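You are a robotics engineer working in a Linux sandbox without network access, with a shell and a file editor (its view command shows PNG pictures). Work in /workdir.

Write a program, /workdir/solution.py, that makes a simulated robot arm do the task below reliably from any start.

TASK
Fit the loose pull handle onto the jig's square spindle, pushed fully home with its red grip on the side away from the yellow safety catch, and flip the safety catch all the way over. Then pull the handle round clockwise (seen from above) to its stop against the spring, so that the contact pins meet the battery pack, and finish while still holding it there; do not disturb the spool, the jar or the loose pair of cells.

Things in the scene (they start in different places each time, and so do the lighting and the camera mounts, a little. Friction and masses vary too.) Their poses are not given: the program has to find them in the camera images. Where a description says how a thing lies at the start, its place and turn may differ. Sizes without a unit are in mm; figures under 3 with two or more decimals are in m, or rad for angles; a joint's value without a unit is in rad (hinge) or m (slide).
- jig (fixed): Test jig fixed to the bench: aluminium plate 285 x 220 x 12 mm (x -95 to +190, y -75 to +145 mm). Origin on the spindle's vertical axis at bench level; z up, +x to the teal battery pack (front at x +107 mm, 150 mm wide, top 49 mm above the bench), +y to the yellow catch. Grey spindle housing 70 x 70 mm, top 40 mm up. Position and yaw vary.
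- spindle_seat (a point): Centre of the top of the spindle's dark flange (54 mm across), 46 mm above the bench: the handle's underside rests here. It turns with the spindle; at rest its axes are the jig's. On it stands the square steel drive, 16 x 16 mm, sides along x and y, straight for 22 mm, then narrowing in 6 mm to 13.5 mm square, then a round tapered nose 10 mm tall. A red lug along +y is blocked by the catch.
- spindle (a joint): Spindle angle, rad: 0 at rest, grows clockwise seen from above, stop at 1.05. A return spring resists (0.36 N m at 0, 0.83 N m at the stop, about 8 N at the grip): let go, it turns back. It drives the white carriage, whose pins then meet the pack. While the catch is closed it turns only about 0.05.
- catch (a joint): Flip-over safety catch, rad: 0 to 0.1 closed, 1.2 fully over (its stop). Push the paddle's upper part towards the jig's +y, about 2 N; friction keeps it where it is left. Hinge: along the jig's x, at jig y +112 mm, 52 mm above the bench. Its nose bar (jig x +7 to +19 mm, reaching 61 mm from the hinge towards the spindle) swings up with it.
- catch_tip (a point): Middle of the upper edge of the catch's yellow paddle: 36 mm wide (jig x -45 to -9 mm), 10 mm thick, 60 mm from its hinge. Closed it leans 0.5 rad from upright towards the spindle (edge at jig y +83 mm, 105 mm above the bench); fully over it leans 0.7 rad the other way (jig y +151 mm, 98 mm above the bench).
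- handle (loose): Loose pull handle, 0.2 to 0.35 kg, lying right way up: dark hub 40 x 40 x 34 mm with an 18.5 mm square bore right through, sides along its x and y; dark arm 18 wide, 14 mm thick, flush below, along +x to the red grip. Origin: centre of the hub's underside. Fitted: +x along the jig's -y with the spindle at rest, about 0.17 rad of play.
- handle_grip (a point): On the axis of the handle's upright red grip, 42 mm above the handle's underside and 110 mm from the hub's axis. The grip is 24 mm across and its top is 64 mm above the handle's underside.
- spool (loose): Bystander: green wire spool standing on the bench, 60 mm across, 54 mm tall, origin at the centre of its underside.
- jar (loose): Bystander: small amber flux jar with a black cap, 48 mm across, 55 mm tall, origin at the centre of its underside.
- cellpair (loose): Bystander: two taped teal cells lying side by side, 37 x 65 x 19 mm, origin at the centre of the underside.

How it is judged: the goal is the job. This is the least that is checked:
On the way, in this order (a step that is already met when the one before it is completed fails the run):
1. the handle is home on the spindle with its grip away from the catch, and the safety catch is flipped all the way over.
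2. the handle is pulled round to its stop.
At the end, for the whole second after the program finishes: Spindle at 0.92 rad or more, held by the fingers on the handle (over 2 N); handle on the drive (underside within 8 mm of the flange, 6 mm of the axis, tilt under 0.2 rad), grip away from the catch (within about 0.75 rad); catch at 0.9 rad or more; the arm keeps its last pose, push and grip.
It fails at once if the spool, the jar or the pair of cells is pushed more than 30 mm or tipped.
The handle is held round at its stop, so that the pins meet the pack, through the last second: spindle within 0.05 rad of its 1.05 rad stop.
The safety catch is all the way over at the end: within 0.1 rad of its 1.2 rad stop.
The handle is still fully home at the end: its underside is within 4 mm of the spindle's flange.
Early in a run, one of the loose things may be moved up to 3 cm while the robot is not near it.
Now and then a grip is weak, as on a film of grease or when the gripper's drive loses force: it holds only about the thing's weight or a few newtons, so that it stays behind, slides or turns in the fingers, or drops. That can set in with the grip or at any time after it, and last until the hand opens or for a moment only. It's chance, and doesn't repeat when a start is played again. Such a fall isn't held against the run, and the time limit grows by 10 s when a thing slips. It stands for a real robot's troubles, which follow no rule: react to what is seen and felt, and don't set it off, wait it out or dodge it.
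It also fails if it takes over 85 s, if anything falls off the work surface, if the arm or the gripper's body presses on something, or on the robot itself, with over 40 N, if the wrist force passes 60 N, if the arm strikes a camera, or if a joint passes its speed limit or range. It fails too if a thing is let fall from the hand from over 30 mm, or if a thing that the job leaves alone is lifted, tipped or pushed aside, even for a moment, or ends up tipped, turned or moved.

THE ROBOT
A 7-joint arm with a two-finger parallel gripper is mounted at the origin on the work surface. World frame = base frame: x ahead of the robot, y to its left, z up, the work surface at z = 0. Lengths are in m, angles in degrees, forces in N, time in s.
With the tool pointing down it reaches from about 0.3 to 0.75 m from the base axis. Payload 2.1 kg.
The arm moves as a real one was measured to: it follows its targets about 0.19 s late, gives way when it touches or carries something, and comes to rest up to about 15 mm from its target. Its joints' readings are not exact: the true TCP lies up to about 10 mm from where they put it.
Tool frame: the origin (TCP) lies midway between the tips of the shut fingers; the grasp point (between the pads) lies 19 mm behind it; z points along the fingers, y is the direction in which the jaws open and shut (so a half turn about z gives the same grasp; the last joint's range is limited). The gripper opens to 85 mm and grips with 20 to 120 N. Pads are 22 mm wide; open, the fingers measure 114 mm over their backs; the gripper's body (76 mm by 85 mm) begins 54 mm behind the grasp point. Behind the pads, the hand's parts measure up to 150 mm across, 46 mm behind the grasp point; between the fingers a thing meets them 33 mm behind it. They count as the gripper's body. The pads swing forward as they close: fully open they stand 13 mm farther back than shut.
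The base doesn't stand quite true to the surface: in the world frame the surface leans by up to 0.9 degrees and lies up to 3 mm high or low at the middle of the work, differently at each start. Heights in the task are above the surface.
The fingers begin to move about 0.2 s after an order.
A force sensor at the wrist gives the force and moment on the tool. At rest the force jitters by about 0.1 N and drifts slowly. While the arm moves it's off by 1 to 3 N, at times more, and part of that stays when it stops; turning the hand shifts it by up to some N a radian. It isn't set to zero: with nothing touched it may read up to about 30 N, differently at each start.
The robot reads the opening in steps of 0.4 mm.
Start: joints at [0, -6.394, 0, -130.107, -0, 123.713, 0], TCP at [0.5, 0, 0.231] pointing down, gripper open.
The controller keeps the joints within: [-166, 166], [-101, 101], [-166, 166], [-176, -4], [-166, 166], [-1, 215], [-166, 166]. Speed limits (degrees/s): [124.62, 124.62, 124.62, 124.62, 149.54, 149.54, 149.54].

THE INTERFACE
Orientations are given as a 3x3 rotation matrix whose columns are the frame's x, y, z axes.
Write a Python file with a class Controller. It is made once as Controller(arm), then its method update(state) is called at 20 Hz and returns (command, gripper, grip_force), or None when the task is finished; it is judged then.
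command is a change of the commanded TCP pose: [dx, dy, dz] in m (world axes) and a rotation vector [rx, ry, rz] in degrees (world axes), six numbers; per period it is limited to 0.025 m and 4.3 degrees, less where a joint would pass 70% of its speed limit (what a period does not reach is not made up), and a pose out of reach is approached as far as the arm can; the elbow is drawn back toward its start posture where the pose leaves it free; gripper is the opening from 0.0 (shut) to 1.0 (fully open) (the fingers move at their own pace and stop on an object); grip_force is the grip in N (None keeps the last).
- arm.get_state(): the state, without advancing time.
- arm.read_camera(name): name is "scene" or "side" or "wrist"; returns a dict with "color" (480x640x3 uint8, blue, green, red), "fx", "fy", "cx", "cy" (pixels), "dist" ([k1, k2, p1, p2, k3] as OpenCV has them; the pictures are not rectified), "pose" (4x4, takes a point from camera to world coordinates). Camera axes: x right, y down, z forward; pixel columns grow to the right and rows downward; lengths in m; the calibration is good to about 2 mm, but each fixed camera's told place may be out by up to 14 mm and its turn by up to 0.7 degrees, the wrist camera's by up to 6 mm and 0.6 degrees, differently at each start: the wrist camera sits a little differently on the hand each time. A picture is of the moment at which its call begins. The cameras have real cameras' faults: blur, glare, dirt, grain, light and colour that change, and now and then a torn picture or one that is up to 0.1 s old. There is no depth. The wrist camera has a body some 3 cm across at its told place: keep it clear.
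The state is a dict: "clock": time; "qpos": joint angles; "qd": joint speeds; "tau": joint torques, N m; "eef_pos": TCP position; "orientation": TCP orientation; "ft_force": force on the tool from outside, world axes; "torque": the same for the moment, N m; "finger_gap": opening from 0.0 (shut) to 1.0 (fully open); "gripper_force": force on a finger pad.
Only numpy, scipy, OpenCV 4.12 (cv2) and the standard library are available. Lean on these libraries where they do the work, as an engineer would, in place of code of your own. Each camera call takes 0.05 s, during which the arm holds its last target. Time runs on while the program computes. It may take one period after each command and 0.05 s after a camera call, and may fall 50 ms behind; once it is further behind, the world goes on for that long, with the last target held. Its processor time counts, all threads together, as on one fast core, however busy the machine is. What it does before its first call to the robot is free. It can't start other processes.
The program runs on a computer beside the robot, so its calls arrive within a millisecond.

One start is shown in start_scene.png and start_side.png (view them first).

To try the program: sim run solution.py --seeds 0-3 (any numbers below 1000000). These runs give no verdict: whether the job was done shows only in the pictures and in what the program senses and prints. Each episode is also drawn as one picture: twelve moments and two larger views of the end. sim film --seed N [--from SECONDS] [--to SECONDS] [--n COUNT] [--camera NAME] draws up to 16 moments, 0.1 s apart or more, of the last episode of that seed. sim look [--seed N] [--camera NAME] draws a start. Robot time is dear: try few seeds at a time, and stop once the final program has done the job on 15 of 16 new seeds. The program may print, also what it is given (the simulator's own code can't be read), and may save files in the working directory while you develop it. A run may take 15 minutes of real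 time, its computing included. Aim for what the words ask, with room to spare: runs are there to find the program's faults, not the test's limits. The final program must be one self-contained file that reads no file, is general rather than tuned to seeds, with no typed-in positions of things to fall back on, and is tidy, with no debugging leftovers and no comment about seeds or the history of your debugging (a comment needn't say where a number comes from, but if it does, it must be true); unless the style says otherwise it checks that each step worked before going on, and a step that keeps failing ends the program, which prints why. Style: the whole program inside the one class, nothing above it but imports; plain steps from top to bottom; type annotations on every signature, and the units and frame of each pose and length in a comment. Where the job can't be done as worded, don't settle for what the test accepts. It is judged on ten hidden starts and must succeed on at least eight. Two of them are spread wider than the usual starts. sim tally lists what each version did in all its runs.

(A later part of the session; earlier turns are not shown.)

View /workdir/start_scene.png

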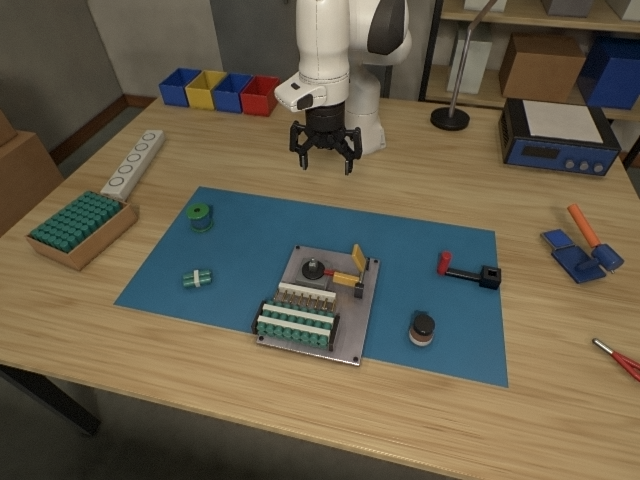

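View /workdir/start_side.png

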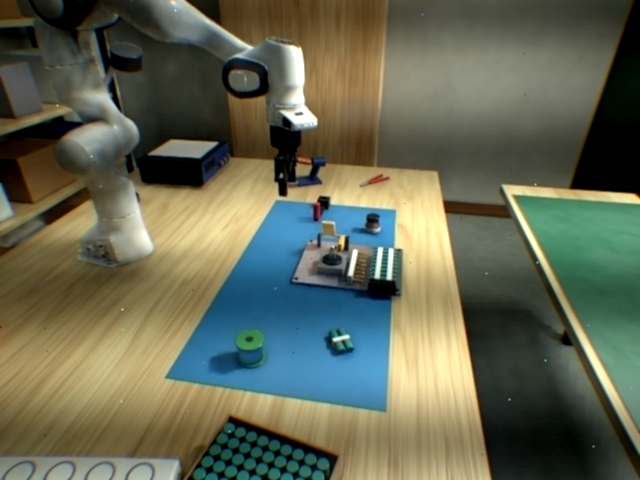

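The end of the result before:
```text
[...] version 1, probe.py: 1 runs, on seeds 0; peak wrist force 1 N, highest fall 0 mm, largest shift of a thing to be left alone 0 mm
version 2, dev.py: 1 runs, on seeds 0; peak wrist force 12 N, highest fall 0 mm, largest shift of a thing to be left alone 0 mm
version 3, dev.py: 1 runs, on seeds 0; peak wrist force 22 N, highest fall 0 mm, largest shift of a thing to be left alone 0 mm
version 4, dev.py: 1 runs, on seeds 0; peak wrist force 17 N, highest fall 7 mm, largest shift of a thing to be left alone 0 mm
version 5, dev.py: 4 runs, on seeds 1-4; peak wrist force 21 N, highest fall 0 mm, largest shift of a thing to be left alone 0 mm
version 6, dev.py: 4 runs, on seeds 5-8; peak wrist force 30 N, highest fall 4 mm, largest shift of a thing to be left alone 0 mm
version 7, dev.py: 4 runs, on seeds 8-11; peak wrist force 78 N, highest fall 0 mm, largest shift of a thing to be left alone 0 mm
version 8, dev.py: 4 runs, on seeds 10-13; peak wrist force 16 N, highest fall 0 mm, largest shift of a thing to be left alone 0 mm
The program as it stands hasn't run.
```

```bash
cd /workdir && sed -n 285,505p solution.py
```

```bash
cd /workdir && cat bank.py off.py verify.py bias.py; cat last.txt; python3 bias.py 10 11 12 13
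```

```text
        return grasp if abs(self.wrist_turn(grasp)) < self.WRIST_RANGE else grasp @ self.pose(yaw=np.pi)

    # ------------------------------------------------------------------ moving

    def hand(self) -> np.ndarray:
        """Measured pose of the hand."""
        hand = np.eye(4)
        hand[:3, :3] = np.asarray(self.state["orientation"]) * [1, -1, -1]
        hand[:3, 3] = self.state["eef_pos"]
        return hand

    def jacobian(self) -> np.ndarray:
        """6x7 map from joint turns (rad) to the TCP's shift (m) and rotation (rad), world axes."""
        frame, columns = np.eye(4), []
        for (along, twist, up), angle in zip(self.LINKS, np.radians(self.state["qpos"])):
            frame = frame @ self.pose(x=along, roll=twist * np.pi / 2) @ self.pose(z=up, yaw=angle)
            columns.append(np.r_[np.cross(frame[:3, 2], self.state["eef_pos"] - frame[:3, 3]), frame[:3, 2]])
        return np.array(columns).T

    def command(self, target: np.ndarray, soft: bool = False, fine: bool = False) -> np.ndarray:
        """Order that advances to the hand pose `target` and works off the tracking error.

        `soft` makes the hand give way to contact like a spring.
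        `fine` corrects the position without the elbow, which all but stands still in a descent and so sticks.
        """
        error = np.mean([self.difference(past, self.hand()) for past in list(self.targets)[:-2]], axis=0)
        trim = self.TRIM_GAIN * error
        if soft:
            force = self.state["ft_force"] - self.zero
            trim[:3] += self.TRIM_GAIN * (force - np.clip(force, -1.5, 1.5)) / self.STIFFNESS
            trim[3:] = 0.0
        correction = trim + self.BOOST * (error - self.error)
        if fine:
            free_joints = self.jacobian()[:, [0, 1, 2, 5]]
            correction = free_joints @ np.linalg.pinv(free_joints[:3]) @ correction[:3]
        step = self.difference(target, self.targets[-1]) + correction
        self.error, self.lead = error, self.lead + correction
        self.targets.append(target.copy())
        return np.r_[step[:3], np.degrees(step[3:])]

    def relax(self) -> Steps:
        """Orders the hand to be where it is, which takes the load off whatever it presses on."""
        step = self.difference(self.hand(), self.targets[-1]) - self.lead
        self.targets.extend([self.hand()] * len(self.targets))
        self.error, self.lead = np.zeros(6), np.zeros(6)
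        for _ in range(3):
            yield np.r_[step[:3], np.degrees(step[3:])] / 3

    def wait(self, seconds: float) -> Steps:
        for _ in range(round(seconds / self.PERIOD)):
            self.targets.append(self.targets[-1])
            yield np.zeros(6)

    def move(self, goal: np.ndarray, speed: float = 0.3, settle: Optional[float] = None,
             stop: Callable[[], bool] = lambda: False) -> Steps:
        """Straight move to the hand pose `goal`; with `settle` (m), waits until the hand rests that near it.

        It is broken off when `stop` says so or when the hand runs into something.
        """
        ends = [np.r_[p[:3, 3], np.arctan2(p[1, 3], p[0, 3]) + self.wrist_turn(p),
                      Rotation.from_matrix(p[:3, :3]).as_euler("ZYX")[1:]] for p in (self.targets[-1], goal)]
        way = ends[1] - ends[0]
        cruise = max(np.linalg.norm(way[:3]) / speed, np.linalg.norm(way[3:]) / 1.3)  # s at full speed
        periods = max(2, int(np.ceil(cruise / self.PERIOD)))
        pace = np.convolve(np.ones(periods), np.ones(min(periods, 6)))
        force = self.state["ft_force"]
        for count, share in enumerate(np.r_[np.cumsum(pace) / pace.sum(), np.ones(30 if settle else 0)]):
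            if stop() or np.linalg.norm(self.state["ft_force"] - force) > 28.0:
                yield from self.relax()
                return
            before = self.hand()
            yield self.command(self.pose(*(ends[0] + share * way)))
            error, motion = self.difference(goal, self.hand()), self.difference(self.hand(), before)
            if count >= len(pace) and np.linalg.norm(error[:3]) < settle and np.linalg.norm(motion[:3]) < 0.0003:
                return

    def travel(self, goal: np.ndarray, speed: float = 0.35, stop: Callable[[], bool] = lambda: False) -> Steps:
        """Rises clear of everything, goes to the hand pose `goal` and stands still for a picture."""
        rise = min(self.TRAVEL_Z, goal[2, 3]) - self.targets[-1][2, 3]
        if rise > 0.01:
            yield from self.move(self.shifted(self.targets[-1], [0.0, 0.0, rise]), speed, stop=stop)
        yield from self.move(goal, speed, stop=stop)
        for _ in range(5):
            yield self.command(self.targets[-1])
        for _ in range(14):
            yield from self.wait(self.PERIOD)
            if np.abs(self.state["qd"]).max() < 0.6:
                break

    def tare(self) -> None:
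        """Takes the present force reading as that of a hand that touches nothing."""
        self.zero = np.mean(self.forces, axis=0)

    def load(self, direction: np.ndarray) -> float:
        """Force (N) that resists the hand's motion along a world direction."""
        return float((self.zero - np.mean(list(self.forces)[-2:], axis=0)) @ direction)

    def push(self, direction: np.ndarray, distance: float, force: float, speed: float, sway: float = 0.0) -> Steps:
        """Advances along a world direction until it meets `force`, then eases off. Returns whether it met it.

        `sway` (m) is the radius of a level circle that the hand traces on the way, to work a catching fit loose.
        """
        start = self.targets[-1]
        for count, gone in enumerate(np.arange(0.0, distance, speed * self.PERIOD)):
            if self.load(direction) > force:
                break
            circle = sway * min(count / 6, 1) * np.array([np.cos(0.4 * count), np.sin(0.4 * count), 0.0])
            yield self.command(self.shifted(start, direction * gone + circle), soft=True, fine=direction[2] < -0.5)
        met = self.load(direction) > force
        yield from self.relax()
        return met

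    def close(self, force: float) -> Steps:
        self.opening, self.grip_force = 0.0, force
        yield from self.wait(0.4)
        for _ in range(30):
            gap = self.state["finger_gap"]
            yield from self.wait(0.1)
            if gap - self.state["finger_gap"] < 0.003:
                break

    def let_go(self, opening: float) -> Steps:
        self.opening = opening
        yield from self.wait(0.55)

    def holds(self, width: float) -> bool:
        """Whether the jaws stand at about `width` (m)."""
        return -0.008 < self.state["finger_gap"] * self.STROKE - width < 0.003

    # ------------------------------------------------------------------ seeing

    def picture(self, camera: str, rows: int = FINGER_ROW) -> dict:
        """Undistorted median of three frames, with its 3x4 projection from the world and the camera's place.

        A wrist picture is cut off after `rows` rows.
        """
        frames = [self.arm.read_camera(camera)]
        self.state = self.arm.get_state()
        frames += [self.arm.read_camera(camera) for _ in range(2)]
        a, b, c = (frame["color"] for frame in frames)
        median = np.maximum(np.minimum(a, b), np.minimum(np.maximum(a, b), c))
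        told = frames[1]
        lens = np.array([[told["fx"], 0, told["cx"]], [0, told["fy"], told["cy"]], [0, 0, 1]])
        image = cv2.undistort(median, lens, np.asarray(told["dist"]))
        place = np.asarray(told["pose"])
        if camera == "wrist":
            image, place = image[:rows], self.shifted(place, self.hand()[:3, :3] @ self.mount)
        return {"image": cv2.GaussianBlur(image.astype(np.float32), (0, 0), 0.7),
                "projection": lens @ np.linalg.inv(place)[:3], "eye": place[:3, 3]}

    def survey(self, patches: list[Patch], skip: list[Circle]) -> np.ndarray:
        """Rough pose of a thing anywhere in reach but in the circles `skip`, from the two fixed cameras."""
        return self.search([self.picture("scene"), self.picture("side")], patches, np.array([0.52, 0.0, 0.0]),
                           (0.28, 0.52), 0.006, np.radians(np.arange(-180, 180, 10)), skip)

    def survey_handle(self, misses: list[np.ndarray]) -> np.ndarray:
        """Rough pose of the handle, not at the places `misses` and not on the jig, whose red lug can mimic it."""
        plate = self.apply(self.jig, np.array([0.0475, 0.035, 0.0]))[:2]
        return self.survey(self.handle_patches(), [(plate, 0.15)] + [(place, 0.08) for place in misses])

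    def see_jig(self, picture: dict, reach: float = 0.0, handle: Optional[np.ndarray] = None) -> bool:
        """Updates the jig's pose from a wrist picture, searching `reach` m round where it was.

        `handle` is the pose of the handle if that hides part of the jig.
        """
        guess = self.jig
        if reach:
            turns = self.yaw(guess) + np.radians(np.arange(-14, 15, 2))
            guess = self.search([picture], self.jig_patches(), guess[:3, 3], (reach, reach), 0.002, turns)
        parts = self.jig_parts()
        if handle is not None:
            parts += [("cover", np.linalg.inv(guess) @ handle @ place, half + 0.003)
                      for _, place, half in self.handle_parts()]
        pose, quality = self.align(picture, parts, guess, tilt=0.005)
        if quality > self.GOOD_FIT:
            self.jig = pose
        return quality > self.GOOD_FIT

    def see_handle(self, picture: dict, reach: float, height: float) -> bool:
        """Updates the handle's pose from a wrist picture, searching `reach` m round where it was."""
        turns = self.yaw(self.handle) + np.radians(np.arange(-40, 41, 4))
        centre = np.r_[self.handle[:2, 3], self.jig[2, 3] + height]
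        guess = self.search([picture], self.handle_patches(), centre, (reach, reach), 0.002, turns)
        pose, quality = self.align_handle(picture, guess, spans=(10, 7, 5, 3, 2))
        if quality > self.GOOD_FIT:
            self.handle = pose
        return quality > self.GOOD_FIT

    def see_fitted(self, picture: dict) -> bool:
        """Updates the jig's and the handle's poses from a wrist picture. Returns whether it is on the spindle."""
        self.see_jig(picture, handle=self.seat())
        self.handle = self.seat()
        seen = self.see_handle(picture, reach=0.002, height=self.SEAT_Z)
        offset = np.linalg.inv(self.seat()) @ self.handle
        return seen and np.hypot(*offset[:2, 3]) < 0.007 and abs(self.yaw(offset)) < 0.3

    def see_held(self, picture: dict, held: np.ndarray) -> Optional[np.ndarray]:
        """The handle's pose in the hand frame, starting from the estimate `held`; None if it is not there."""
        pose, quality = self.align_handle(picture, self.hand() @ held, spans=(20, 14, 9, 6, 4, 3))
        return np.linalg.inv(self.hand()) @ pose if quality > self.GOOD_FIT else None

    def align_handle(self, picture: dict, guess: np.ndarray, spans: tuple[int, ...]) -> tuple[np.ndarray, float]:
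        """Best of several alignments started round `guess`, because shadows can hold a single one fast."""
        best = guess, 0.0
        for x, y in ((0.0, 0.0), (0.0, 0.005), (0.0, -0.005), (0.004, 0.0), (-0.004, 0.0)):  # m, shift of the hub
            start = guess @ self.pose(x, y, yaw=-y / self.GRIP_X)
            best = max(best, self.align(picture, self.handle_parts(), start, 0.01, spans), key=lambda fit: fit[1])
            if best[1] > 0.75:
                break
        return best

    def see_catch(self, picture: dict) -> None:
        """Updates the catch's angle to the one whose outline best matches the yellow in a wrist picture."""
        yellow = self.colour_maps(picture["image"])["yellow"]
        corners = np.array(list(np.ndindex(2, 2, 2))) * 2 - 1
        angles, scores = np.arange(0.0, 1.4, 0.02), []
        for angle in angles:
            mask = np.zeros_like(yellow)
            for _, place, half in self.catch_parts(angle):
                pixels = self.project(picture, self.jig @ place, corners * half)
                cv2.fillConvexPoly(mask, cv2.convexHull(pixels.round().astype(np.int32)), 1.0)
```

```text
import sys,glob
from off import *
log,sh=pickle.load(open('data/probe_0.pkl','rb'));A=Arm(sh[0][2]);C=Controller(A);ims=[]
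turns=np.radians(np.arange(-180,180,10))
for f in sorted(glob.glob('bank/*_scene.png')):
    A.c['scene']=dict(sh[0][1],color=cv2.imread(f));A.c['side']=dict(sh[1][1],color=cv2.imread(f.replace('scene','side')))
    C.jig=J=C.survey(C.jig_patches());H=C.survey_handle() if hasattr(C,'survey_handle') else C.survey(C.handle_patches())
    print(f,fmt(J)[[0,1,3]],fmt(H)[[0,1,3]])
    ims.append(draw(C,C.picture('scene'),[(J,C.jig_parts()[:3],(255,0,255)),(H,C.handle_parts(),(0,255,255))])[160:410,90:590])
mont(ims,'m2.png',4)
import pickle,numpy as np,cv2,time
from solution import Controller
from mont import mont
from scipy.spatial.transform import Rotation as Rot
np.set_printoptions(precision=1,suppress=True,linewidth=170)
class Arm:
    def __init__(s,st): s.st=st; s.c={}
    def get_state(s): return s.st
    def read_camera(s,n): return s.c[n]
def fmt(T): return np.r_[T[:3,3]*1000,Rot.from_matrix(T[:3,:3]).as_euler('ZYX',degrees=True)]
def draw(C,pic,items,sc=1):
    im=cv2.resize(pic['image'].astype(np.uint8),None,fx=sc,fy=sc,interpolation=cv2.INTER_CUBIC)
    for T,parts,col in items:
        P,_=C.outline(parts,C.apply(np.linalg.inv(T),pic['eye']))
        for u in C.project(pic,T,P): cv2.circle(im,tuple(int(v) for v in np.round((u+.5)*sc-.5)),sc//2,col,-1)
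    return im
if __name__=='__main__':
    log,sh=pickle.load(open('data/probe_0.pkl','rb'))
    A=Arm(sh[0][2]);C=Controller(A)
    ims=[]
    turns=np.radians(np.arange(-180,180,10))
    for f,i in [(f'pics/look_{k}.png',0) for k in range(1,9)]+[('start_scene.png',0),('pics/look_10.png',1),('start_side.png',1)]:
        A.c['scene']=dict(sh[i][1],color=cv2.imread(f));pic=C.picture('scene');t=time.process_time()
        J,sj=C.search(pic,C.jig_patches(),np.array([.52,0,0]),(.28,.5),.006,turns)
        H,s2=C.search(pic,C.handle_patches(),np.array([.52,0,0]),(.28,.5),.006,turns)
        print(f,fmt(J)[[0,1,3]],round(sj,2),fmt(H)[[0,1,3]],round(s2,2),time.process_time()-t)
        ims.append(draw(C,pic,[(J,C.jig_parts(),(255,0,255)),(H,C.handle_parts(),(0,255,255))])[150:420])
    mont(ims,'m.png',3)
    ims=[]
    for n,c,s in sh[2:10]:
        A.c['wrist']=c;pic=C.picture('wrist');C.jig=C.pose(.55,.05,0,-.2);C.handle=C.pose(.62,-.26,0,1.7);t=time.process_time()
        a=C.see_jig(pic,.05);b=C.see_handle(pic,.07);C.see_catch(pic);print(a,fmt(C.jig),b,fmt(C.handle),C.catch,time.process_time()-t);C.catch=0
        ims.append(draw(C,pic,[(C.jig,C.jig_parts(),(255,0,255)),(C.handle,C.handle_parts(),(0,255,255))],2))
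    mont(ims,'m2.png',2)
import sys,glob
from off import *
ims=[]
for n in sys.argv[1:]:
    log,pics,fits=pickle.load(open(glob.glob('data/run_s%s_*.pkl'%n)[0],'rb'));C=Controller(Arm(log[0][0]));C.catch=1.2
    J=[r[0] for i,p,g,r in fits if len(p)>6 and r[1]>.5][-1];out=[];tiles=[]
    for p in pics[-2:]:
        p=dict(p,image=p['image'].astype(np.float32));best=(None,-1)
        parts=[q for k,q in enumerate(C.jig_parts()) if k not in(2,4)]+[C.part('cover',(-25,25),(-25,25),(46,80))]
        for dx in(-.024,-.012,0,.012,.024):
            for dy in(-.024,-.012,0,.012,.024):
                r=C.align(p,parts,C.shifted(J,[dx,dy,0]),.003,(5,3,2))
                if r[1]>best[1]: best=r
        T=best[0];b,g,r=cv2.split(p['image']);red=(r-(g+b)/2)/(r+g+b+30);A=np.arange(0,1.4,.01)
        def sc(a):
            u=C.project(p,T@C.pose(yaw=-a),np.array([(x,y,.047) for y in np.arange(.04,.061,.003) for x in(-.002,.002)])).astype(np.float32)
            return cv2.remap(red,u[None],None,1).mean()
        a=A[np.argmax([sc(a) for a in A])];out.append('%s lug %.2f q %.2f'%(p['cam'],a,best[1]))
        c=C.project(p,T,np.array([[.02,.025,.05]]))[0].astype(int);S=T@C.pose(z=.046,yaw=-np.pi/2-1.33)
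        im=draw(C,p,[(S,C.handle_parts()[:1]+C.handle_parts()[3:4],(0,255,255)),(T,C.catch_parts(1.2),(255,0,255)),(T@C.pose(yaw=-1.05),[C.jig_parts()[4]],(255,255,0))],1) if 0 else p['image'].astype(np.uint8)
        im=cv2.resize(im[c[1]-45:c[1]+45,c[0]-60:c[0]+60],None,fx=4,fy=4,interpolation=cv2.INTER_CUBIC)
        for TT,pp,col in[(S,C.handle_parts()[1:2],(0,255,255)),(T,C.catch_parts(1.2)[:1],(255,0,255)),(T@C.pose(yaw=-1.05),[C.jig_parts()[4]],(255,255,0))]:
            P,_=C.outline(pp,C.apply(np.linalg.inv(TT),p['eye']))
            for u in C.project(p,TT,P): cv2.circle(im,tuple(int(v) for v in np.round((u-c+[60.5,45.5])*4-.5)),0,col,-1)
        cv2.putText(im,n,(5,25),0,.8,(0,0,255),2);ims.append(im)
    print(n,out)
mont(ims,'m.png',4)
import sys,glob
from off import *
for n in sys.argv[1:]:
    log,pics,fits=pickle.load(open(glob.glob('data/run_s%s_*.pkl'%n)[0],'rb'));C=Controller(Arm(log[0][0]))
    I=[k for k,l in enumerate(log) if 'place_handle' in l[3] and l[3].endswith('push')];I=[k for m,k in enumerate(I) if k-I[0]==m]
    F=np.array([np.r_[log[k][0]['ft_force'],log[k][0]['torque']*100] for k in I]);F-=F[5:20].mean(0);E=[]
    for k in I: C.state=log[k][0];E.append((np.linalg.inv(log[k][1])@C.hand())[:3,3]*1000)
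    R=C.hand()[:3,:3];E=np.array(E);print(n,len(I),'err',E[-20:-8,:2].mean(0),E[-3:,:2].mean(0),'F',F[-16:-8,:3].mean(0)@R,F[-16:-8,3:].mean(0)@R,'end',F[-1,:3]@R,F[-1,3:]@R)
seed 10: ran (47.59 s, 0.99 s of it while the program computed)
  peaks (forces smoothed over 0.04 s; joint_speed as a share of its limit): {'wrist_N': 14.25, 'joint_speed': 0.62}
  printed:
    data/run_14_21998.pkl
      search [ 618. -106.  -10.]
      search [ 420. -196.  -40.]
      2.8 jig [ 620.2 -128.4    1.3  -12.2    0.2   -0.4] q 0.77 
      5.5 jig [ 610.9 -127.3    3.4  -12.4   -0.2   -0.3] q 0.81 
    mount [-5.   4.4]
      7.4 handle [ 421.3 -246.1    3.3  -36.9   -0.5   -0.5] q 0.75 
    touch 0.0018679189064642787
      13.3 handle [ 420.  -243.7   28.9  -36.9   -0.2   -0.6] q 0.86 [-40.6   0.5  -1.8  -0.1  -0.3  -0.8]
      16.1 handle [ 618.7 -126.9  132.9 -103.1    0.2   -0.2] q 0.80 [-41.5   0.6  -1.8   0.1   0.1  -0.8]
      16.1 jig [ 616.9 -121.2    3.5  -12.    -0.4   -0.2] q 0.84 
    short -0.0008206981254689918
      22.2 jig [ 616.2 -122.8    2.3  -12.1   -0.3   -0.1] q 0.85 
      22.2 handle [ 617.1 -123.4   49.4 -102.6   -0.2    0.1] q 0.82 
    height 0.0010029290698265816
    catch 1.24
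      32.5 jig [ 616.9 -123.1    4.6  -12.3   -0.7   -0.2] q 0.86 
      32.5 handle [ 616.9 -124.3   50.5 -102.4   -0.5    0.3] q 0.82 
    reached 0.0037325398481244743 0.045710587181042345 -0.013574015395065957 0.2527365691804839
    36.6 s: could not pull the handle to its stop: the grip gave way.
      38.1 jig [ 616.7 -123.3    4.4  -12.4   -0.8   -0.4] q 0.85 
      38.1 handle [ 616.7 -123.2   50.  -101.6   -0.     0.4] q 0.85 
    reached 1.4523104443467467 1.553182442318235 1.3847377270446983 10.913980067560438
    Done: the handle is held at its stop.
seed 11: ran (48.38 s, 0.62 s of it while the program computed)
  peaks (forces smoothed over 0.04 s; joint_speed as a share of its limit): {'wrist_N': 15.61, 'joint_speed': 0.52}
  printed:
    data/run_14_21999.pkl
      search [438. -22. -20.]
      search [456. 338. 120.]
      2.2 jig [451.  -21.8  -3.4 -16.6  -0.5   0.1] q 0.73 
      4.5 jig [445.3 -30.5  -1.6 -16.6  -1.3  -0.6] q 0.79 
    mount [-6.3 -3.4]
      8.9 handle [443.  374.8   0.  115.7   0.3  -0.2] q 0.82 
    touch -0.0005791822243774829
      15.3 handle [440.9 373.9  23.1 115.7   0.5  -0. ] q 0.76 [-36.8  -1.2   0.1  -0.1   0.4  -0.2]
      20.3 handle [ 439.2  -18.3  131.5 -107.1   -0.5    1.5] q 0.79 [-37.2  -1.6   0.2  -0.2   1.1  -0.4]
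      20.3 jig [443.8 -20.7   0.  -16.6  -2.1  -0.6] q 0.82 
    short 0.01903797579626308
    short 0.003062985399603273
      28.0 jig [444.1 -23.2  -1.6 -16.5  -2.3  -0.6] q 0.89 
      28.0 handle [ 441.9  -21.5   45.1 -104.9   -0.2    1.1] q 0.75 
    height 0.0008099721450424181
    catch 1.2
      38.2 jig [444.3 -21.9  -1.1 -16.5  -1.7  -0.5] q 0.81 
      38.2 handle [ 442.7  -20.5   46.6 -104.8   -0.2    0.6] q 0.81 
    reached 1.4258534815181056 1.5485306286990368 6.108969069819886 15.752053104719463
    Done: the handle is held at its stop.
seed 12: ran (48.87 s, 0.97 s of it while the program computed)
  peaks (forces smoothed over 0.04 s; joint_speed as a share of its limit): {'wrist_N': 13.8, 'joint_speed': 0.57}
  printed:
    data/run_14_22002.pkl
      search [612.  68. -10.]
      search [ 648. -280. -120.]
      2.4 jig [609.3  58.8   7.1 -11.8  -0.8  -0.3] q 0.64 
      4.7 jig [609.6  61.4  11.3 -11.5  -1.6  -0.5] q 0.85 
    mount [0.9 1.8]
      7.3 handle [ 632.7 -298.    10.3 -125.7    0.3    1.2] q 0.75 
    touch 0.00010025197391235266
      13.3 handle [ 638.1 -295.4   40.1 -125.6   -0.4    1.1] q 0.82 [-43.1   1.4   3.2   0.1  -0.5   1. ]
      17.1 handle [ 604.2   56.   144.  -102.    -0.     2.1] q 0.80 [-43.7   1.8   4.7   0.    0.5   1.4]
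      17.1 jig [611.4  60.1  11.2 -11.5  -1.8  -0.8] q 0.82 
    short -0.001047434004826383
      23.1 jig [611.3  58.5  10.  -11.5  -2.   -0.8] q 0.87 
      23.1 handle [ 610.8   60.3   57.1 -101.7    0.8    0.9] q 0.81 
    height 0.0011623411308083684
    catch 1.22
      33.2 jig [610.2  59.9  11.6 -11.6  -2.5  -0.7] q 0.87 
      33.2 handle [ 608.8   60.3   58.3 -101.7    0.1    1.2] q 0.80 
    reached -0.0004059559976993197 0.04661230940904651 -0.06670835021894153 0.20020233589733116
    37.8 s: could not pull the handle to its stop: the grip gave way.
      39.4 jig [610.2  60.2  11.4 -11.6  -2.6  -0.7] q 0.87 
      39.4 handle [ 608.6   61.2   58.4 -101.8   -0.3    0.9] q 0.81 
    reached 1.4357770131212977 1.5410339601930991 1.7773460932745375 10.837613614401494
    Done: the handle is held at its stop.
seed 13: ran (41.13 s, 0.78 s of it while the program computed)
  peaks (forces smoothed over 0.04 s; joint_speed as a share of its limit): {'wrist_N': 15.01, 'joint_speed': 0.52}
  printed:
    data/run_14_22001.pkl
      search [492.  32. -10.]
      search [ 606. -190. -170.]
      1.9 jig [504.7  30.2   6.5  -8.6  -0.3   0. ] q 0.78 
      4.2 jig [508.5  25.2   8.   -8.6  -1.2   0. ] q 0.83 
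    mount [-0.2 -4.1]
      6.5 handle [ 591.9 -222.6    7.3 -162.1   -0.4    0.9] q 0.78 
    touch -0.002973615728932141
      12.2 handle [ 593.7 -222.4   33.8 -162.4    0.2    1.6] q 0.66 [-37.8  -0.6   3.   -0.3   0.2   1.5]
      15.4 handle [499.7  21.3 142.3 -97.3   1.4   1. ] q 0.79 [-38.6  -1.2   4.4   0.4   1.7   0.9]
      15.4 jig [503.8  27.1   8.3  -8.4  -1.4   0.2] q 0.83 
    short -0.0007354714630875256
      21.3 jig [504.2  25.6   7.5  -8.5  -1.5   0.1] q 0.90 
      21.3 handle [503.8  24.4  53.5 -99.1  -0.    0.3] q 0.79 
    height 6.808281344951317e-06
    catch 1.2
      31.0 jig [504.4  26.3   8.1  -8.5  -1.   -0.2] q 0.91 
      31.0 handle [504.1  25.5  55.3 -98.7  -0.6  -0.2] q 0.74 
    reached 1.4279793485803558 1.5208505652943642 2.5622003920175573 12.2673530299596
    Done: the handle is held at its stop.
seed 10 drawn, picture: /workdir/pics/film_20_10.png
seed 11 drawn, picture: /workdir/pics/film_20_11.png
seed 12 drawn, picture: /workdir/pics/film_20_12.png
seed 13 drawn, picture: /workdir/pics/film_20_13.png
4 run
10 60 err [-0.7  0.1] [-0.6  1. ] F [-0.  -0.  -0.2] [-0.5  1.3 -0.1] end [ 0.4 -2.5 10.7] [-78.3  10.3   7.1]
11 45 err [0.2 0.2] [0.3 0.6] F [-0.1  0.1 -0.3] [ 0.5  1.1 -0. ] end [ 1.3 -2.9 10.7] [-106.8    4.5   14.8]
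12 60 err [-0.8 -0.2] [-0.7  0.2] F [-1.5  0.1  0.1] [-1.2 38.6 -0.7] end [-1.2 -3.1 11. ] [-113.1   70.    11.9]
13 59 err [-0.2 -0.4] [ 0.3 -0.6] F [-0.5 -0.3  0.1] [-8.8 14.2  1.7] end [ 0.2 -4.2 12. ] [-144.4   34.8   14.9]
```

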